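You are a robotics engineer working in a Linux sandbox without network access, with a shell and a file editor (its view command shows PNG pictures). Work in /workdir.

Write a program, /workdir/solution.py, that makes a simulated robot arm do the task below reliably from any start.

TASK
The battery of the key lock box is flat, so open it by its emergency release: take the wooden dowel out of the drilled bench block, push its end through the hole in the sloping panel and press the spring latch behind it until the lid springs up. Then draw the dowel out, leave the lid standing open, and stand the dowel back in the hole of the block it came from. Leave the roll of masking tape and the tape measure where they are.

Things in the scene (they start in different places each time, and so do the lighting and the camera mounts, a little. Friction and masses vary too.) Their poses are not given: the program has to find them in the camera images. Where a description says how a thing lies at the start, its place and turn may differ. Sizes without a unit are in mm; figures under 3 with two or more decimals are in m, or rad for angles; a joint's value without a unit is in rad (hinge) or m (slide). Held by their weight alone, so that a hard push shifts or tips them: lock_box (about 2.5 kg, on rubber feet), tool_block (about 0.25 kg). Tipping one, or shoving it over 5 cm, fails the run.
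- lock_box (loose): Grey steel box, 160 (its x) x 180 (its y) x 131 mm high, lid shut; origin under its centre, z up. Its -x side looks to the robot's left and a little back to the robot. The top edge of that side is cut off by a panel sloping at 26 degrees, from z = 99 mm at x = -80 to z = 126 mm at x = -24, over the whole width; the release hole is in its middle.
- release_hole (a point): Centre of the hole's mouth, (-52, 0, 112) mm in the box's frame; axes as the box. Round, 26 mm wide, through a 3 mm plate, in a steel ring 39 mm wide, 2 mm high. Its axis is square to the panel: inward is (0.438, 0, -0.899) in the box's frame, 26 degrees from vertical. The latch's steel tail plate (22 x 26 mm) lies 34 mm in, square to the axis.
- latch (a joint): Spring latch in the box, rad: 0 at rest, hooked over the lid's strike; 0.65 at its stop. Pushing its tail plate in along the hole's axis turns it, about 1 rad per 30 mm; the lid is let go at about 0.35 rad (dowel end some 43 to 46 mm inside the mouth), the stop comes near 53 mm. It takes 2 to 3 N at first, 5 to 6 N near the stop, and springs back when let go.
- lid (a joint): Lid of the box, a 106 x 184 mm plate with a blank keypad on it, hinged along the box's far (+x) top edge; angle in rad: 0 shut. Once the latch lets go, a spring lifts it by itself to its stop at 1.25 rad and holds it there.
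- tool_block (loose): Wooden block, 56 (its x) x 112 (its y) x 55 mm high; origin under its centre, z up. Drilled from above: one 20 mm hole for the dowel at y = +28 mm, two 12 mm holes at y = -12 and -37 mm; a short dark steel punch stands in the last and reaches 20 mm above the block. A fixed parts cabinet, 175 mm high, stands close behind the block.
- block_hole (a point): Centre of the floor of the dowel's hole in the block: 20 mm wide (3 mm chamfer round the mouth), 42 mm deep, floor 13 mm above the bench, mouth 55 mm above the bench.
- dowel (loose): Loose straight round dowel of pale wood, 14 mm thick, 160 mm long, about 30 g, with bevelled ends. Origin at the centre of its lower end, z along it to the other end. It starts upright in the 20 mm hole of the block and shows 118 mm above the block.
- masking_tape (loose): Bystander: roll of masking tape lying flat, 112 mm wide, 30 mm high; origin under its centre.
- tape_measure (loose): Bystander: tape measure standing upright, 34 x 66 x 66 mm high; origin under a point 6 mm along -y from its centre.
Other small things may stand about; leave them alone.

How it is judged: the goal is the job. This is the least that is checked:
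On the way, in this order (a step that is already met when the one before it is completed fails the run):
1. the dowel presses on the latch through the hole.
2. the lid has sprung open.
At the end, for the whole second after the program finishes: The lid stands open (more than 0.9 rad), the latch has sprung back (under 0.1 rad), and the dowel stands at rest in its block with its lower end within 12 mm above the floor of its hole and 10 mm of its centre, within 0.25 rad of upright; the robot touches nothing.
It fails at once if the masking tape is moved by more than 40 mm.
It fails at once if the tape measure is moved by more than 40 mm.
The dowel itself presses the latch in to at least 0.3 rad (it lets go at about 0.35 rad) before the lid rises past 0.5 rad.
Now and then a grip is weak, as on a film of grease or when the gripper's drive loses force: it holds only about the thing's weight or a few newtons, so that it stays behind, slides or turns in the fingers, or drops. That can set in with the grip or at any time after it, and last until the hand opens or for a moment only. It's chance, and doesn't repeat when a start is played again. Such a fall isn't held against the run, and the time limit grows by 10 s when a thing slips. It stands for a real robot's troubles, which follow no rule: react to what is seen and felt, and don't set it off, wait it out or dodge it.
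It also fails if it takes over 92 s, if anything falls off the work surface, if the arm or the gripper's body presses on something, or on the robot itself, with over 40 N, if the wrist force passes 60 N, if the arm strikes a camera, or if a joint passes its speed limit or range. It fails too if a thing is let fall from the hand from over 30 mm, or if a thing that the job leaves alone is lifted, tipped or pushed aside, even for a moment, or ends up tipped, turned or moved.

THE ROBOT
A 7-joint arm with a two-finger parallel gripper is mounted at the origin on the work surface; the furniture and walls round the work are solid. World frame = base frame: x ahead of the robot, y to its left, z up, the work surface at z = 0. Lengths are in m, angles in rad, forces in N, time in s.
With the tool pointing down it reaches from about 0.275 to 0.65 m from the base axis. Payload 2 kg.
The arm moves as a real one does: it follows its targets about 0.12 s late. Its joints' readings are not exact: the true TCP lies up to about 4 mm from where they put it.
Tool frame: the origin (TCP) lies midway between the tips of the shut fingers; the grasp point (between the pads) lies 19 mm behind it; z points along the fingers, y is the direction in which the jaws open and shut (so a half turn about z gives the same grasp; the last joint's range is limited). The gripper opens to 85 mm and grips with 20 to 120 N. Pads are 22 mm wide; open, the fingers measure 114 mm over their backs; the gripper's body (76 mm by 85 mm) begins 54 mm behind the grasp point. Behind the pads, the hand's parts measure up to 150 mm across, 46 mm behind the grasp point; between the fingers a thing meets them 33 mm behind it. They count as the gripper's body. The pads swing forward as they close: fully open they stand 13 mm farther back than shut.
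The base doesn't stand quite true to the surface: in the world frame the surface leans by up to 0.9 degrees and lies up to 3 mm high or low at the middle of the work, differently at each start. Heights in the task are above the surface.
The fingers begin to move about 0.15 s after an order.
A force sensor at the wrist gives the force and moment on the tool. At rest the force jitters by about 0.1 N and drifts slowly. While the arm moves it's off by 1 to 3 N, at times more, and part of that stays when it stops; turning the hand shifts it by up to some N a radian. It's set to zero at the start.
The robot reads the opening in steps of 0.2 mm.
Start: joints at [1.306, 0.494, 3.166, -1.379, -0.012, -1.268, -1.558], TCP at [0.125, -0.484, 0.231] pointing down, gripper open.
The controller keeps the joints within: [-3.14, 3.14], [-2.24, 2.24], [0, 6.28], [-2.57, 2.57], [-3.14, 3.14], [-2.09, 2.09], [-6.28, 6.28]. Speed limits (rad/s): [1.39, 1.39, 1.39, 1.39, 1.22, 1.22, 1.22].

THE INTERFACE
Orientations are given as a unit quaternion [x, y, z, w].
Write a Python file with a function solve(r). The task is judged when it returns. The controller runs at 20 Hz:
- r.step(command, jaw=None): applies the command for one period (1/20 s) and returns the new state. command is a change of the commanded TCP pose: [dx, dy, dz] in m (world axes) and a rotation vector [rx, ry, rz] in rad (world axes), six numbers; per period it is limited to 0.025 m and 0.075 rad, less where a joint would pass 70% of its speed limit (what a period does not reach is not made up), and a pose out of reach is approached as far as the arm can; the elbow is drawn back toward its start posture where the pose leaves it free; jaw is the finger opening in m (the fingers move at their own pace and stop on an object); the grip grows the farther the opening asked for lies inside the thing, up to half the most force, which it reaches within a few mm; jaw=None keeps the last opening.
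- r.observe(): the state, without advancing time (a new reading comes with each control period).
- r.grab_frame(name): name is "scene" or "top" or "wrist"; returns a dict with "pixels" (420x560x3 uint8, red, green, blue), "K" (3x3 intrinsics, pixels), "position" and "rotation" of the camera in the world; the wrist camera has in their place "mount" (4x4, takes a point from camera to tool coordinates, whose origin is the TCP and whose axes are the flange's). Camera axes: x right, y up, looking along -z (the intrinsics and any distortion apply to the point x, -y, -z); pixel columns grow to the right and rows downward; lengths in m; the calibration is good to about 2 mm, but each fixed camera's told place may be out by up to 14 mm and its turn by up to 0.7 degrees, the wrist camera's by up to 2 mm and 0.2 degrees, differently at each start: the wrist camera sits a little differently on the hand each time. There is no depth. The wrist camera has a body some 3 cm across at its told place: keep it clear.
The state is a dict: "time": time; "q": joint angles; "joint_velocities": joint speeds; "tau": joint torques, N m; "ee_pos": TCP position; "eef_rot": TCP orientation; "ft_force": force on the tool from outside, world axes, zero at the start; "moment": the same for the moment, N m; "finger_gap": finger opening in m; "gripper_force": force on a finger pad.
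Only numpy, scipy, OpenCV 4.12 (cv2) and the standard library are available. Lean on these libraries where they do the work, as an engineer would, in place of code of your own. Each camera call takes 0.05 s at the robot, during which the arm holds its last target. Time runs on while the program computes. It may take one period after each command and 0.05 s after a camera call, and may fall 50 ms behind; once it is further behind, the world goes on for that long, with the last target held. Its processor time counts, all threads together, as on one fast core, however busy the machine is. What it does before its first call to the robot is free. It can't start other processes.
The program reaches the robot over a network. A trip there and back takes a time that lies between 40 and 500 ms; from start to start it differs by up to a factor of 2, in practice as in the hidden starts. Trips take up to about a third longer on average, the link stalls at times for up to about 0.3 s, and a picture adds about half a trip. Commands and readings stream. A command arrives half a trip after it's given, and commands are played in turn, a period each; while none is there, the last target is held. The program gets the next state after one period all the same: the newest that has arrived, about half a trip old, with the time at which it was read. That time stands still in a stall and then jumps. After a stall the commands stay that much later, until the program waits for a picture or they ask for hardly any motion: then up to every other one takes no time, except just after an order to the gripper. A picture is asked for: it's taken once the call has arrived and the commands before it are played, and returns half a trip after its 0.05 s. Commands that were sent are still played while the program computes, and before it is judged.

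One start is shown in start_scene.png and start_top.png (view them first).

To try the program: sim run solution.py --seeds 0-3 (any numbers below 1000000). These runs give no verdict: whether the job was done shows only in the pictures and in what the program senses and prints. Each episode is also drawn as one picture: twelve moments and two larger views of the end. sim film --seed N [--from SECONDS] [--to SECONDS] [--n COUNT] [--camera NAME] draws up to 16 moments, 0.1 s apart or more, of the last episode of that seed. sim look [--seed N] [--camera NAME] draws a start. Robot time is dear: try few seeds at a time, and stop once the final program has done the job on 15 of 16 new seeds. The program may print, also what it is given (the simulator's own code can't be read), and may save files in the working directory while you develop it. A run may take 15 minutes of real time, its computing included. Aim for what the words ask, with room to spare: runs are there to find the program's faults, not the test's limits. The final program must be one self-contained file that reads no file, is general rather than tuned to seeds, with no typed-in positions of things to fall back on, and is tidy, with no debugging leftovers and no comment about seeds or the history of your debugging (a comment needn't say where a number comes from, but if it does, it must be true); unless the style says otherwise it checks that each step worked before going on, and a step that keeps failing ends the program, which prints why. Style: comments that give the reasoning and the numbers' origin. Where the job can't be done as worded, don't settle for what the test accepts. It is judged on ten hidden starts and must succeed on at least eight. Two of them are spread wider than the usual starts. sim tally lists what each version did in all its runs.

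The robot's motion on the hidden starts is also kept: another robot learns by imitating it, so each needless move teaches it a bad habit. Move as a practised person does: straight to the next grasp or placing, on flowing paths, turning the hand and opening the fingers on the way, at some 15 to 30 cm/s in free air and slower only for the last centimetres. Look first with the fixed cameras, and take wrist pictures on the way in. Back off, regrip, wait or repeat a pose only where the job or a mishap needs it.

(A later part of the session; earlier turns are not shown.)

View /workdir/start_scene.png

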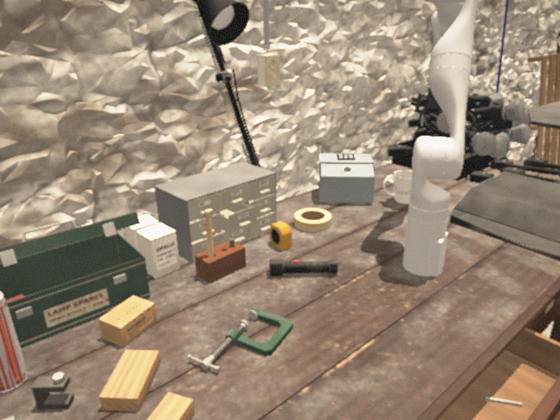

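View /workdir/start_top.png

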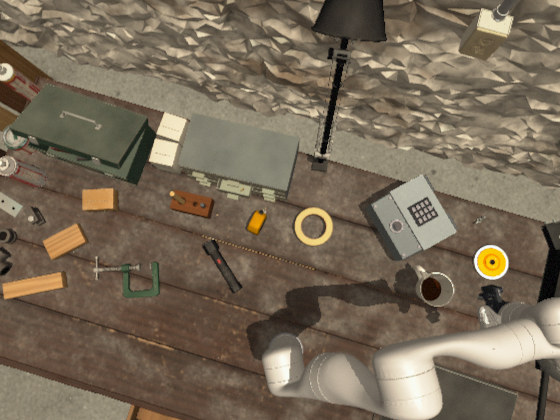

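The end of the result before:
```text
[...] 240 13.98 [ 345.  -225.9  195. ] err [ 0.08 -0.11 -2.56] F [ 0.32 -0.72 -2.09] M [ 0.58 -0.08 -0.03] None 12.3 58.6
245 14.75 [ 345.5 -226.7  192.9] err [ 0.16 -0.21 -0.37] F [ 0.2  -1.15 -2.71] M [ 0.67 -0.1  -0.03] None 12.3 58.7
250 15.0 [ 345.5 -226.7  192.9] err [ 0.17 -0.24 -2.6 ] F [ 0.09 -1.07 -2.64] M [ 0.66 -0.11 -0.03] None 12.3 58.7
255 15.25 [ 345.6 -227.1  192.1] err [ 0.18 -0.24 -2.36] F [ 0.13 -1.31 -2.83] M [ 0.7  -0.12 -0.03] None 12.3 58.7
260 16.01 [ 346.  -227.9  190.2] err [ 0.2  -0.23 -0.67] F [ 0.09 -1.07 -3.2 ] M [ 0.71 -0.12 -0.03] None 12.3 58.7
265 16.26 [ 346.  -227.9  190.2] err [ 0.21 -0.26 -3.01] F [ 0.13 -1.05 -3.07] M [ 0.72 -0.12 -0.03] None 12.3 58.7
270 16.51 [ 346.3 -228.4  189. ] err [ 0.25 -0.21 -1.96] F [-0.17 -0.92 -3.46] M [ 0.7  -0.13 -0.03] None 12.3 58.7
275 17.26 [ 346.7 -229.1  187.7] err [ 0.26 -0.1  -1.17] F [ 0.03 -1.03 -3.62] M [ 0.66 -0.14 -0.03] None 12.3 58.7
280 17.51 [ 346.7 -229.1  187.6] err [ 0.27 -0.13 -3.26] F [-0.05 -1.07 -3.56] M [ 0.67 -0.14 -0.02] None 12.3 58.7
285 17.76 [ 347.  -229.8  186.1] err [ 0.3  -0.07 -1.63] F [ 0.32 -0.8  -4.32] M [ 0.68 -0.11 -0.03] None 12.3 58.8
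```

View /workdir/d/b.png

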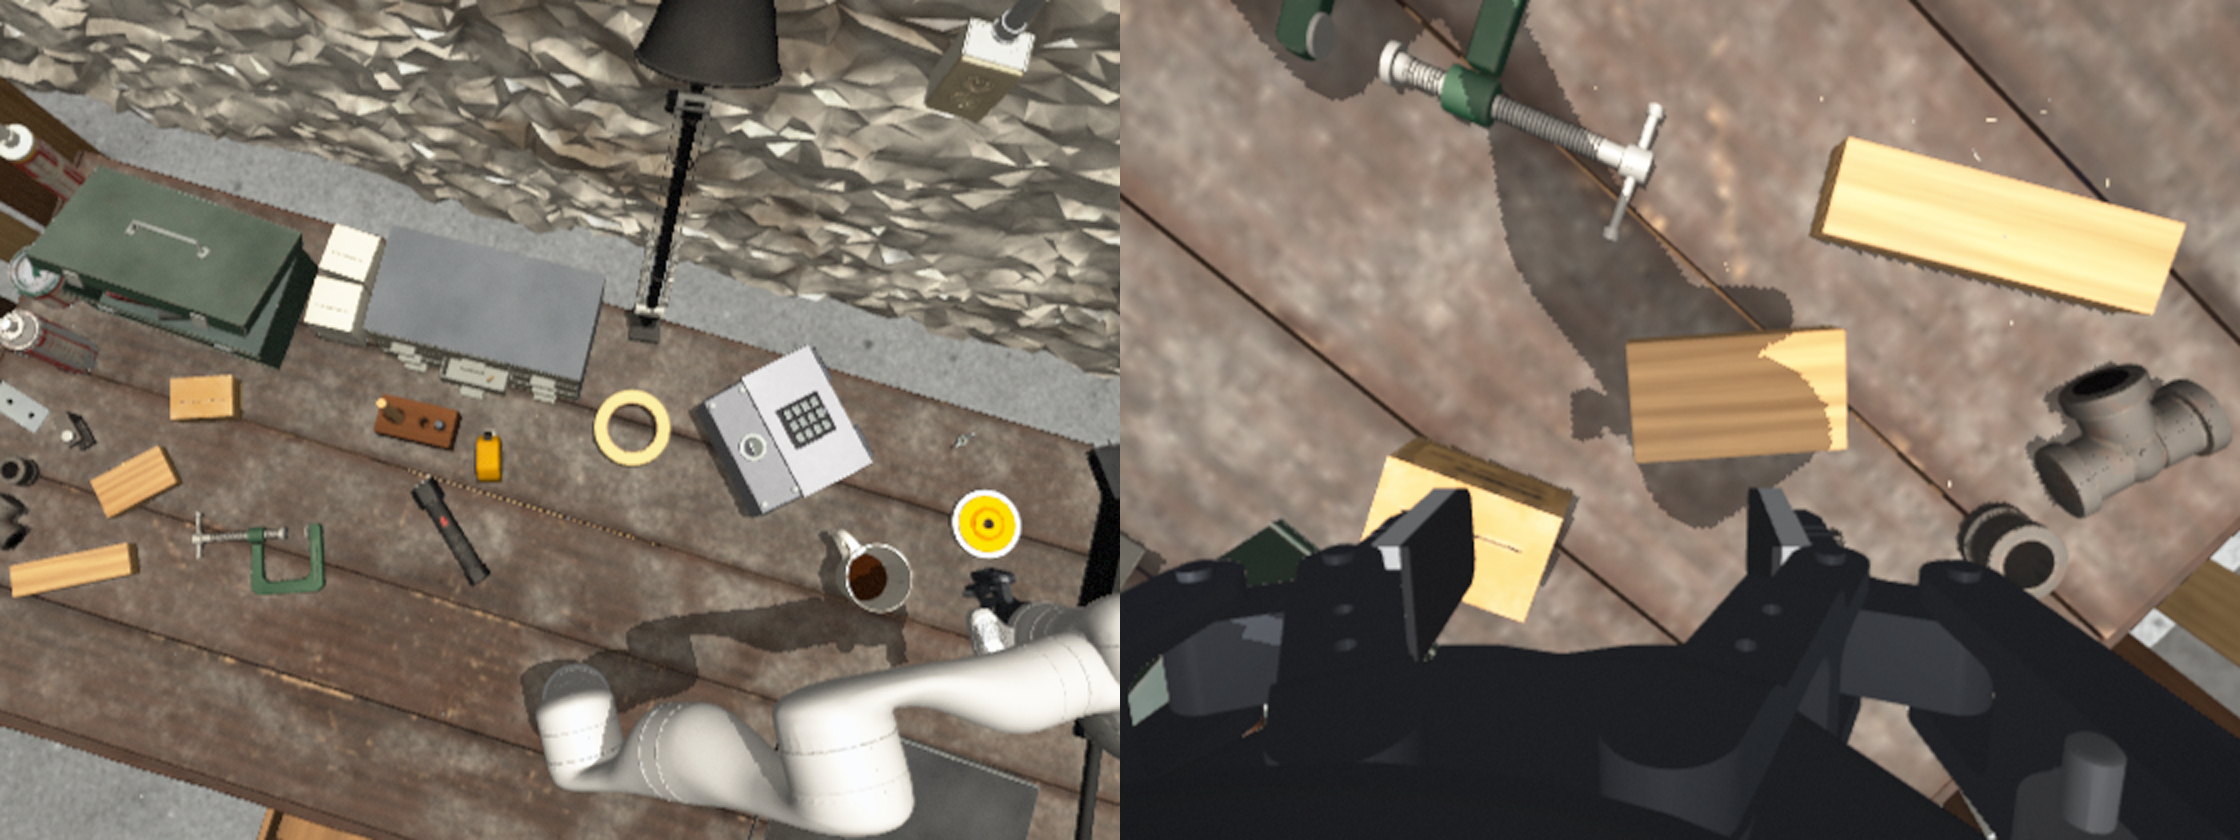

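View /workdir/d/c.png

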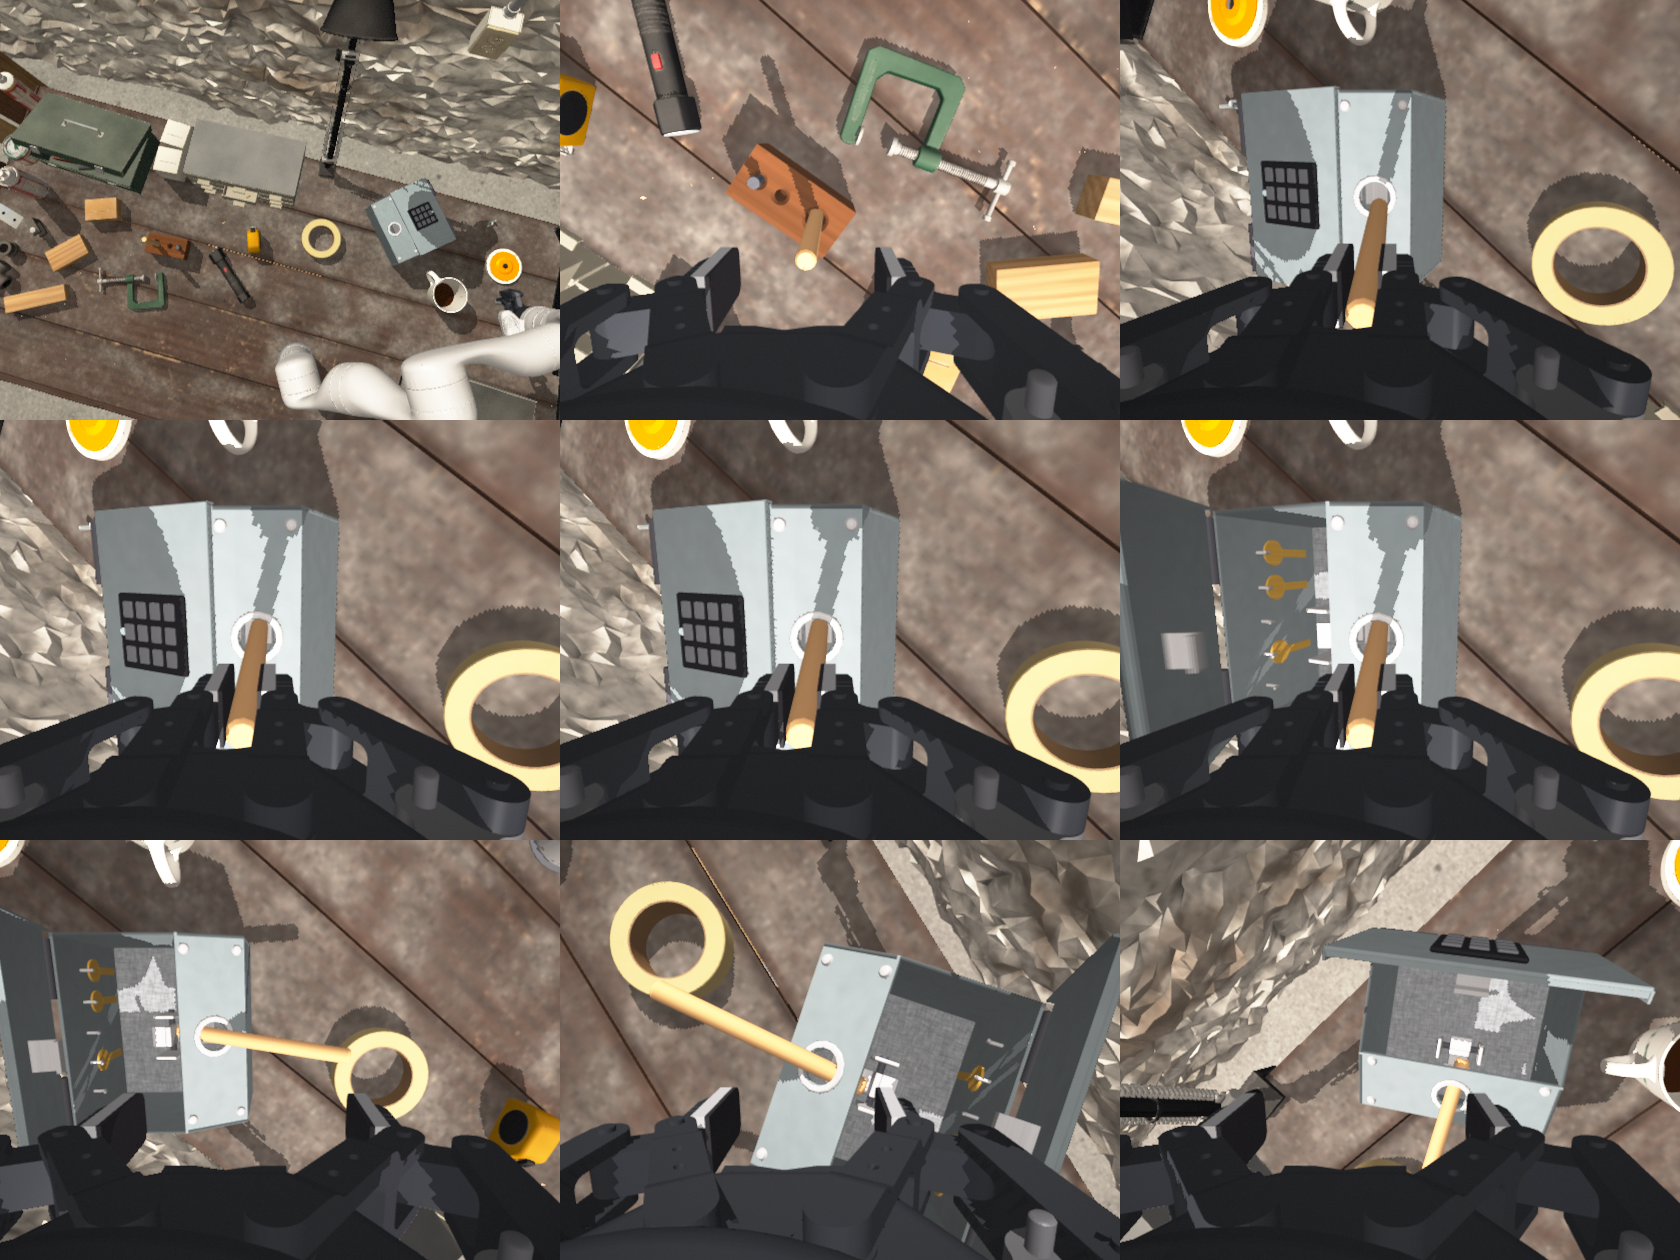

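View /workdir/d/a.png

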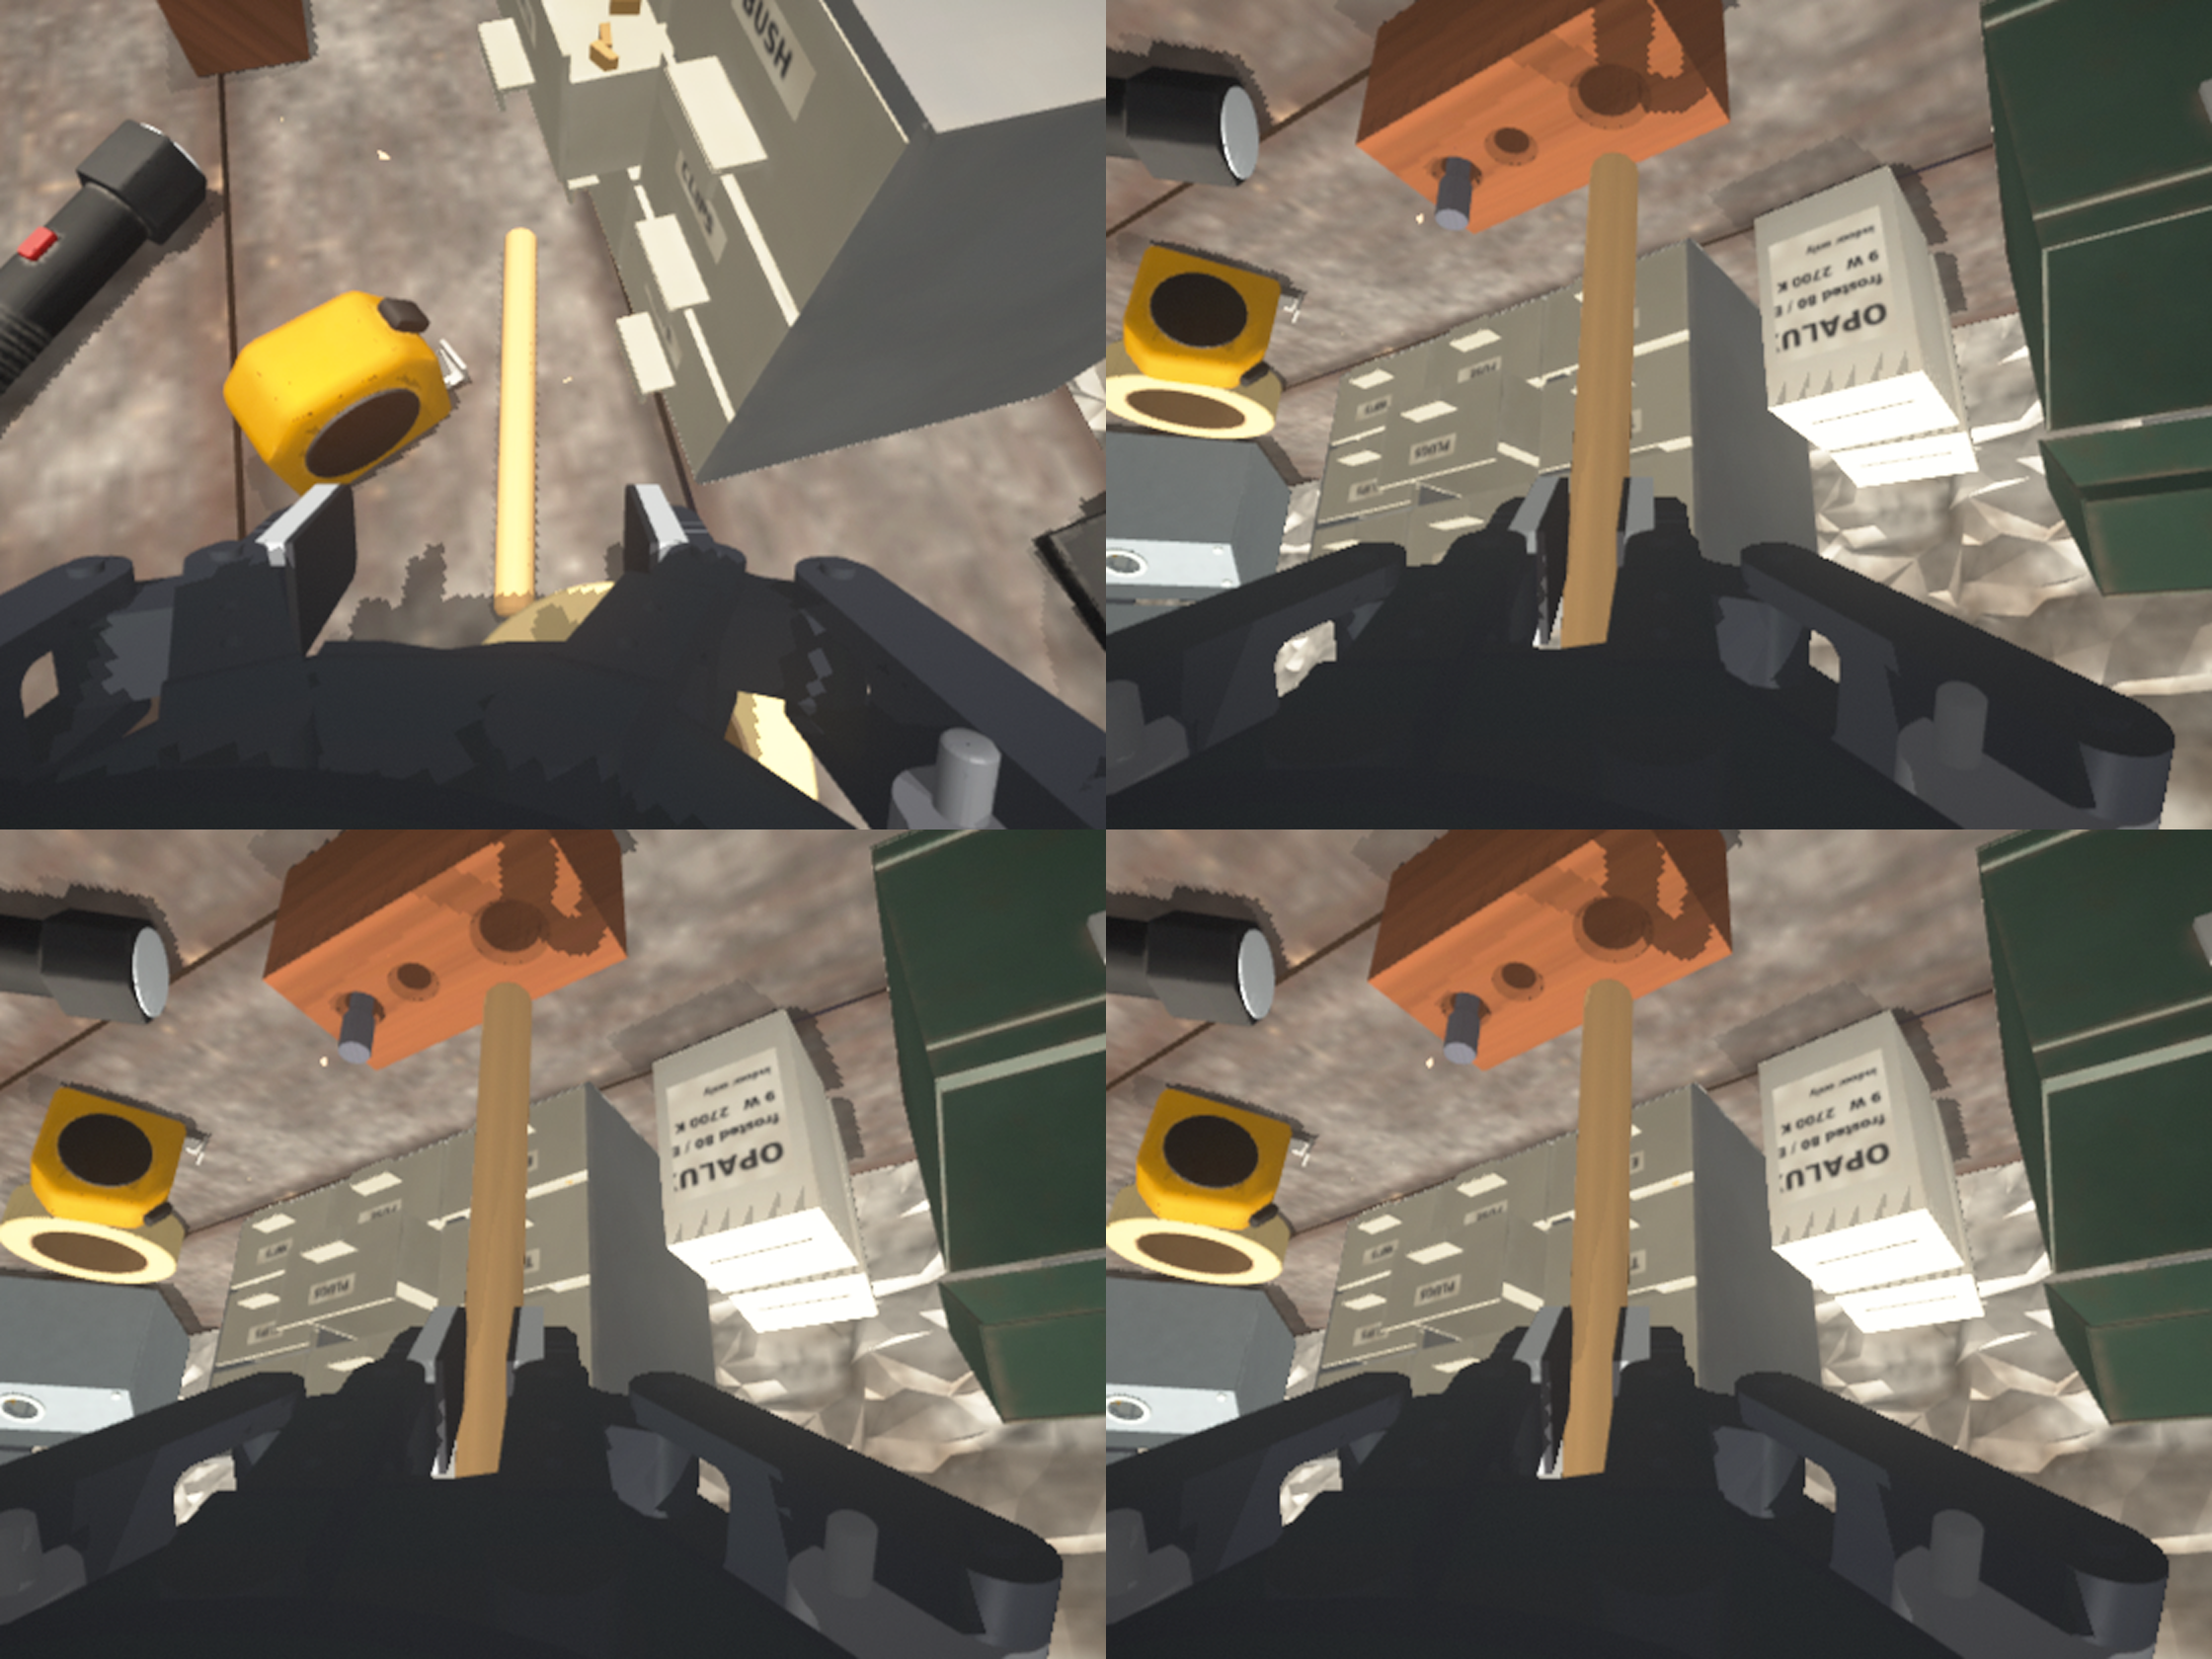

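```bash
cd /workdir; python3 - <<'E'
import pickle,numpy as np
F=pickle.load(open('d/run10.pkl','rb'))['frames']
print(F[1]['f']['pixels'][244:274:3,246].tolist());print(F[2]['f']['pixels'][290:332:4,241].tolist());print(F[8]['f']['pixels'][190:212:2,290].tolist())
from ed import *
rep('''        # greyer and the block redder. An overexposed channel says too little, not too much.
        red, yellow = chroma(self.image)
        red, yellow = (red - 0.24) / 0.12, (yellow - 0.42) / 0.13
        red[(self.image[..., 0] > 250) & (red < 0)] = 0
        yellow[(self.image[..., 1] > 250) & (yellow < 0) & (yellow > -2)] = 0
''','''        # greyer and the block redder. Where it is overexposed it fades through yellow to cream.
        red, yellow = chroma(self.image)
        glare = np.clip((self.image[..., 1] - 190) / 55, 0, 1) * (self.image[..., 0] > 238)
        red = (red - np.clip(red, 0.24 * (1 - glare), 0.24)) / 0.12
        yellow = (yellow - np.clip(yellow, 0.42 - 0.26 * glare, 0.42)) / (0.13 - 0.07 * glare)
''')
# block: colour decides between look-alikes
rep('''        spots = peaks(view, cv2.GaussianBlur(cue, (0, 0), 8), pivot[2], 3)
        score, pose = max((search_pose(view, field, edges, pivot, at, np.radians(yaws), 6)
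                           for at in spots), key=lambda f: f[0], default=(0, None))
        if score < 0.2:
''','''        spots = peaks(view, cv2.GaussianBlur(cue, (0, 0), 8), pivot[2], 3)
        found = [(*search_pose(view, field, edges, pivot, at, np.radians(yaws), 6), strength)
                 for at, strength in spots]
        score, pose, _ = max(found, key=lambda f: f[0] * f[2], default=(0, None, 0))
        if score < 0.2:
''')
rep('''    """The highest peaks of a picture-sized score that lie in front of the robot, in reach."""''','''    """(point, height) of the highest peaks of a score that lie in front of the robot, in reach."""''')
rep('        pixel = cv2.minMaxLoc(score)[3]\n','        _, height, _, pixel = cv2.minMaxLoc(score)\n')
rep('            found.append(point)\n','            found.append((point, height))\n')
rep('''the block by its red wood.
''','''the block by its wood, which
    # is redder than the offcuts of its size (and not as yellow as the tape measure).
''')
rep('np.clip(red - np.median(red), 0, 0.5) * (yellow < 1.2)','np.clip(red - np.median(red) - 0.2, 0, 0.3) * (yellow < 1.0)')
# outline without "shown"
between('def outline(','def find_dowel','''def outline(view, ends, grow=0.0):
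    """Edge model of the outlines of dowels as the camera sees them, widened by `grow`."""
    top, axis = ends[..., :1, :], axis_of(ends)[..., None, :]
    sight = unit(top - view.eye)
    side = unit(np.cross(axis, sight))
    facing = np.sum(axis * sight, axis=-1, keepdims=True)
    rise = np.cross(side, axis) * np.where(facing > 0, 1, -1)  # at the top, out of the outline
    radius = DOWEL_R + grow
    inset = 0.001 * np.abs(facing) - grow * np.sqrt(1 - facing ** 2)  # 1 mm for the bevel
    along = np.linspace(0.04, 0.96, 14)[:, None] * DOWEL_LEN
    parts = [(top + along * axis + s * radius * side, axis + 0 * along) for s in (-1, 1)]
    t = np.radians(np.linspace(-60, 60, 7))[:, None]
    for centre, out in ((top + inset * axis, rise), (top + (DOWEL_LEN - inset) * axis, -rise)):
        parts.append((centre + radius * (np.cos(t) * out + np.sin(t) * side),
                      np.cos(t) * side - np.sin(t) * out))
    return np.concatenate([np.stack(part, axis=-2) for part in parts], axis=-3)


''')
rep('def find_dowel(views, guesses, prior, shown=lambda ends: DOWEL_LEN, held=False):','def find_dowel(views, guesses, prior, usable=View.sees):')
rep('outline(view, ends, shown(ends), g)','outline(view, ends, g)')
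rep('view.sees((inner + outer) / 2, held)','usable(view, (inner + outer) / 2)')
rep('    length = shown(guesses[0])\n','')
rep('''outline(view, p.reshape(2, 3), length), guesses[0].ravel(),
                     misfit, (4, 3, 2), lambda view, points: view.sees(points, held))[0].reshape(2, 3)''','''outline(view, p.reshape(2, 3)), guesses[0].ravel(),
                     misfit, (4, 3, 2), usable)[0].reshape(2, 3)''')
rep('0.6 * steps.size','0.5 * steps.size')
between('def dowel_in_block','def bars','''def dowel_in_block(view, block, untouched=False):
    # With 6 mm of play over 39 mm of hole the dowel leans by 0.16 rad at most, and its tip
    # then lies on the other side: it passes the hole's axis halfway up. It starts upright,
    # but for the bench's own lean.
    middle = place(block, (BLOCK_FLOOR + BLOCK_MOUTH) / 2)
    lean = 0.03 if untouched else 0.17

    def prior(ends):
        axis = axis_of(ends)
        off = ends[..., 1, :] - axis * BLOCK_DEPTH / 2 - middle
        return np.concatenate([off / [0.001, 0.001, 0.0005], axis[..., :2] / (lean / 2)], axis=-1)

    return find_dowel([view], through(middle, cone(-UP, lean, 21), BLOCK_DEPTH / 2), prior,
                      lambda view, points: view.sees(points) & (points[..., 2] > block[2] + BLOCK_TOP))


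def release_hole(box):
    """Its mouth and its inward axis in the world."""
    mouth = place(box, BOX_MOUTH)
    return mouth, unit(place(box, BOX_MOUTH + BOX_INWARD) - mouth)


def dowel_in_box(views, box):
    """A dowel left in the release hole. Let go, it topples by up to some 50 degrees."""
    mouth, inward = release_hole(box)

    def prior(ends):  # it passes through the mouth, which leaves it 6 mm of play
        inside = np.sum((ends[..., 1:, :] - mouth) * axis_of(ends)[..., None, :], axis=-1)
        return np.concatenate([np.cross(mouth - ends[..., 0, :], axis_of(ends)) / 0.003,
                               np.minimum(inside - 0.01, 0) / 0.002], axis=-1)

    axes = cone(inward, 1.0, 41)
    guesses = np.concatenate([through(mouth, axes, depth) for depth in (0.025, 0.04, 0.06, 0.09)])
    return find_dowel(views, guesses, prior,
                      lambda view, points: view.sees(points) & ((points - mouth) @ inward < -0.002))


''')
between('    def release_hole(self)','    def aim','')
import ed
ed.s=ed.s.replace('self.release_hole()','release_hole(self.box)')
rep('''def dowel_in_hand(view, expected):
    """(contrast, ends in the tool frame), whether the dowel is as expected or has slipped."""
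    axis = axis_of(expected)''','''def dowel_in_hand(views, expected):
    """(contrast, ends in the tool frame), whether the dowel is as expected or has slipped."""
    view, axis = views[0], axis_of(expected)''')
rep('3 * np.arctan(off / 0.002), slid / 0.02]','3 * np.arctan(off / 0.002), 1.5 * np.arctan(slid / 0.006)]')
rep('''find_dowel([view], view.from_tool(np.concatenate(guesses)), prior, held=True)''','''find_dowel(views, view.from_tool(np.concatenate(guesses)), prior,
                          lambda view, points: view.sees(points, held=True))''')
rep('''    def check_grip(self, view):''','''    def check_grip(self, *views):''')
rep('dowel_in_hand(view, self.held)','dowel_in_hand(views, self.held)')
rep('''        if moved > 0.006 or''','''        if moved > 0.008 or''')
rep('''        contrast, ends = dowel_in_block(view, self.block)
''','''        contrast, ends = dowel_in_block(view, self.block, self.untouched)
''')
rep('''        if not self.block_measured:  # most of the top camera's error is the same at the box
            self.box = self.box + np.r_[(self.block - self.rough[1])[:3], 0]
            self.block_measured = True
''','''        if self.untouched:  # most of the top camera's error is the same at the box
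            self.box = self.rough[0] + np.r_[(self.block - self.rough[1])[:3], 0]
''')
rep('        self.block_measured = False\n','        self.untouched = True  # the dowel still stands as at the start\n')
rep('''        rot, grasp = swing(-UP, axis) * turn, ends[0] + GRIP_LENGTH * axis
''','''        rot, grasp = swing(-UP, axis) * turn, ends[0] + GRIP_LENGTH * axis
        self.untouched = False
''')
between('    def stand_in_block','        except Bump:\n','''    def stand_in_block(self):
        arm = self.arm
        way_out = self.way_out(arm.pos, arm.rot, self.held)
        if is_straight(self.held):
            legs = self.way_to_block(self.held, way_out, self.working_turn())
        else:
            legs = self.best_way_to_block(self.held, way_out, Clutter(self.first_view, *self.rough))[1]
        arm.follow(legs)
        views = [arm.look()]
        self.block = refine(views[0], "block", BLOCK_EDGES, self.block)
        if not is_straight(self.held):
            views += self.side_view()
        if self.check_grip(*views) > 0.04:
            raise Mishap("the dowel has turned in the hand")
        leg = self.aim(place(self.block, BLOCK_MOUTH), -UP, arm.rot)
        entry = 0.045 if is_straight(self.held) else 0.012  # slowly where a miss is more likely
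        try:  # down to 3 mm above the floor, which is more than the measurement's error
            arm.follow([leg(-0.012, 0.08), leg(0.008, entry), leg(BLOCK_DEPTH - 0.012, 1.8 * entry),
                        leg(BLOCK_DEPTH - 0.003, min(entry, 0.04))])
''')
rep('''    def check_lid(self):''','''    def side_view(self):
        """A scene picture, lined up on the block; none if the arm hides the block.

        The wrist camera alone tells the distance of a tip held askew to no better than 7 mm.
        """
        view = self.arm.look("scene")
        try:
            seen = refine(view, "block", BLOCK_EDGES, self.block, reach=20)
        except Mishap:
            return []
        view.eye = view.eye + place(self.block, BLOCK_MOUTH) - place(seen, BLOCK_MOUTH)
        return [view]

    def check_lid(self):''')
rep('''def refine(view, name, edges, pose):
    """Pose of block or box from a wrist picture, given one that is good to some 35 mm."""''','''def refine(view, name, edges, pose, reach=44):
    """Pose of block or box, given a rough one. In a wrist picture 44 px are some 40 mm."""''')
rep('np.radians([-3, 0, 3]), 44)','np.radians([-3, 0, 3]), reach)')
rep('f"the wrist camera does not show the {name} clearly"','f"the picture does not show the {name} clearly"')
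rep('''STRAIGHT = np.radians(20)  # up to this angle in the hand, the dowel is fit to press the latch
''','')
rep('''

class Job:''','''

def is_straight(held):
    """Within 20 degrees of the fingers, the dowel is fit to press the latch."""
    return axis_of(held)[2] > np.cos(np.radians(20))


class Job:''')
rep('''            straight = axis_of(self.held)[2] > np.cos(STRAIGHT)
            return self.open_lid if straight and''','''            return self.open_lid if is_straight(self.held) and''')
rep('if axis_of(self.held)[2] < np.cos(STRAIGHT):','if not is_straight(self.held):')
rep('''            ends = found if axis_of(found) @ axis_of(ends) > 0 else found[::-1]
            pos, rot, _ = self.grasp_on(ends, *grasp)
''','''            planned, ends = ends, found if axis_of(found) @ axis_of(ends) > 0 else found[::-1]
            if np.abs(ends - planned).max() > 0.025:
                self.sighting = (views[1], ends)
                raise Mishap("from nearer, the dowel needs another grasp")
            pos, rot, _ = self.grasp_on(ends, *grasp)
''')
rep('''        turned = np.abs(np.diff(self.joint_path([(self.pos, self.rot, 0)] + legs), axis=0))
''','''        turned = np.abs(np.diff(self.joint_path([(self.pos, self.rot, 0)] + legs), axis=0))
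        if turned.max() > 2:  # no leg needs this much, unless the kinematics have no solution
            raise Mishap("the move is out of the arm's reach")
''')
save()
E
cat > t6.py <<'E'
from solution import *
from draw import *
import solution as S
import pickle,time,sys
np.set_printoptions(precision=1,suppress=True)
rows=[]
for run in sys.argv[1:]:
    D=pickle.load(open('d/run%s.pkl'%run,'rb'));F=D['frames'];V=[View(f['f'],f['after']) for f in F]
    box,block=survey(V[0])
    try: block=refine(V[1],'',BLOCK_EDGES,block)
    except Mishap: print(run,'skip',block*1e3);continue
    c,e=dowel_in_block(V[1],block,True);c2,e2=dowel_in_block(V[1],block)
    print('run',run,'%.2f'%c,(e-place(block,BLOCK_FLOOR)).ravel()*1e3,(e2-e)[0]*1e3)
    ims=[draw(V[1],outline(V[1],e),3)]
    g=.038 if int(run)<6 else .032
    h=np.array([[0,0,-g],[0,0,.16-g]])
    for v in V[2:6]:
        if v.hand is None or v.hand[3]>.02: break
        c,h2=dowel_in_hand([v],h);print('  %.2f'%c,h2.ravel()*1e3);h=h2
        ims.append(draw(v,outline(v,v.from_tool(h)),3))
        if len(ims)==2: ims.append(cv2.resize(np.dstack([v.wood*255]*3).astype('u1'),None,fx=3,fy=3))
    rows.append(np.hstack([i[520:1020,650:870] for i in (ims+[ims[0]*0]*6)[:4]]))
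rows+= [rows[0]*0]*(len(rows)%2)
cv2.imwrite('d/a.png',np.vstack([np.hstack(rows[i:i+2]) for i in range(0,len(rows),2)]))
E
python3 t6.py 2 3 4 5 9 10 11 12 13
cat > t8.py <<'E'
from solution import *
from draw import *
import pickle,time
np.set_printoptions(precision=1,suppress=True)
F=pickle.load(open('d/run10.pkl','rb'))['frames'];V=[View(f['f'],f['after']) for f in F]
box,block=survey(V[0]);box=refine(V[2],'',BOX_EDGES,box);m,i=release_hole(box);print(m*1e3)
for vs in ([V[8]],[V[9]],[V[8],V[9]]):
    t=time.time();c,e=dowel_in_box(vs,box);print(time.time()-t,c,e.ravel()*1e3,np.degrees(np.arccos(axis_of(e)@i)),(e[1]-m)@axis_of(e))
    c,e=dowel_on_bench(vs,bars(vs[0],vs[0].wood,0,3),box[2]);print('  bench',c,e.ravel()*1e3)
E
python3 t8.py
```

View /workdir/d/a.png

```text
[[181, 136, 92], [181, 136, 92], [238, 187, 123], [255, 254, 211], [255, 255, 224], [255, 255, 221], [255, 255, 223], [255, 255, 225], [255, 255, 227], [174, 155, 140]]
[[152, 114, 76], [152, 113, 76], [187, 138, 92], [220, 163, 107], [255, 252, 194], [255, 251, 191], [255, 250, 187], [255, 251, 188], [255, 251, 190], [255, 252, 194], [31, 31, 33]]
[[140, 121, 108], [135, 117, 108], [132, 116, 106], [131, 115, 105], [132, 117, 104], [181, 134, 90], [221, 164, 109], [247, 203, 134], [254, 232, 157], [255, 246, 177], [255, 250, 186]]
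run 2 0.76 [ -0.8  -0.  160.    0.    0.   -0. ] [-0.  0.  0.]
  0.65 [  0.1  -1.3 -38.   -0.   -0.7 122. ]
  0.61 [ -0.1  -1.4 -38.    0.9  -1.1 122. ]
  0.76 [  0.   -1.3 -38.   -0.5  -0.8 122. ]
run 3 0.65 [ -2.6  -1.2 159.9   0.1  -0.3  -0.1] [-0.1 -0.1  0. ]
  0.89 [ -0.4  -1.2 -38.    0.1  -0.8 122. ]
  0.87 [ -0.7  -1.3 -37.9   0.8  -1.2 122.1]
  0.67 [ -0.8  -1.3 -37.9  -0.   -0.7 122.1]
run 4 0.70 [  0.3  -0.7 160.    0.    0.2  -0. ] [ 0. -0.  0.]
  0.90 [ -0.2  -1.7 -38.   -0.1  -1.3 122. ]
  0.87 [ -0.6  -1.8 -38.    1.6  -1.5 122. ]
  0.70 [ -0.9  -2.  -37.9  -0.   -1.6 122.1]
run 5 0.68 [ -1.   -1.8 160.   -0.1   0.1  -0. ] [-0.1 -0.2  0. ]
  0.93 [ -0.   -1.6 -38.    0.1  -1.1 122. ]
  0.82 [  0.   -1.7 -38.    0.4  -1.2 122. ]
  0.86 [  0.1  -1.7 -38.    0.9  -1.2 122. ]
  0.83 [  0.1  -1.7 -38.    1.1  -0.9 122. ]
run 9 0.86 [  0.5  -0.6 160.    0.    0.4   0. ] [ 0. -0. -0.]
  0.90 [ -0.3   0.2 -32.    0.    0.4 128. ]
  0.91 [ -0.6   0.2 -32.    1.4  -0.  128. ]
  0.84 [ -0.4   0.1 -36.6   1.1   0.1 123.4]
run 10 0.73 [ -1.2  -0.2 160.   -0.1   0.   -0. ] [-0.  0.  0.]
  0.74 [  0.2  -3.  -32.   -1.3  -1.4 128. ]
  0.76 [  0.6  -3.2 -32.   -1.4  -1.4 128. ]
  0.74 [  1.1  -3.5 -32.   -1.3  -1.4 128. ]
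  0.69 [  1.3  -3.8 -32.   -1.5  -1.5 128. ]
11 skip [ 392.4  255.1    0.  -166.9]
run 12 0.68 [ -1.7   0.1 159.9   0.1  -0.2  -0. ] [-0.  0.  0.]
  0.68 [ -0.3  -1.7 -32.   -0.4  -1.  128. ]
  0.59 [ -0.6  -1.8 -31.9   0.2  -1.7 128.1]
run 13 0.71 [  0.6  -0.9 160.   -0.    0.3   0. ] [ 0. -0. -0.]
  0.73 [ -0.3  -2.1 -32.   -0.3  -1.6 128. ]
  0.67 [ -0.7  -2.2 -31.9   2.1  -2.1 128. ]
[ 361.5 -261.5  109.6]
0.20410609245300293 0.7071460723876953 [ 316.2 -156.1  178.1  368.8 -282.4   95.1] 32.81969085294915 0.026403883319179013
  bench 0.579181398664202 [ 389.1 -283.4    4.   335.7 -169.6  102.9]
0.23841547966003418 0.6176111775059854 [ 315.5 -124.9  118.2  363.6 -277.2  108.4] 60.72478655502808 0.015625698468045086
  bench 0.5813484646025158 [ 329.4 -169.8  118.6  360.6 -277.1    4.1]
0.42235827445983887 0.6867201574917497 [ 321.3 -141.1  135.3  368.4 -291.   105.3] 53.46192373962488 0.03051155260112818
  bench 0.25486501057942706 [ 389.2 -285.3    4.5  341.4 -135.8   35.6]
```

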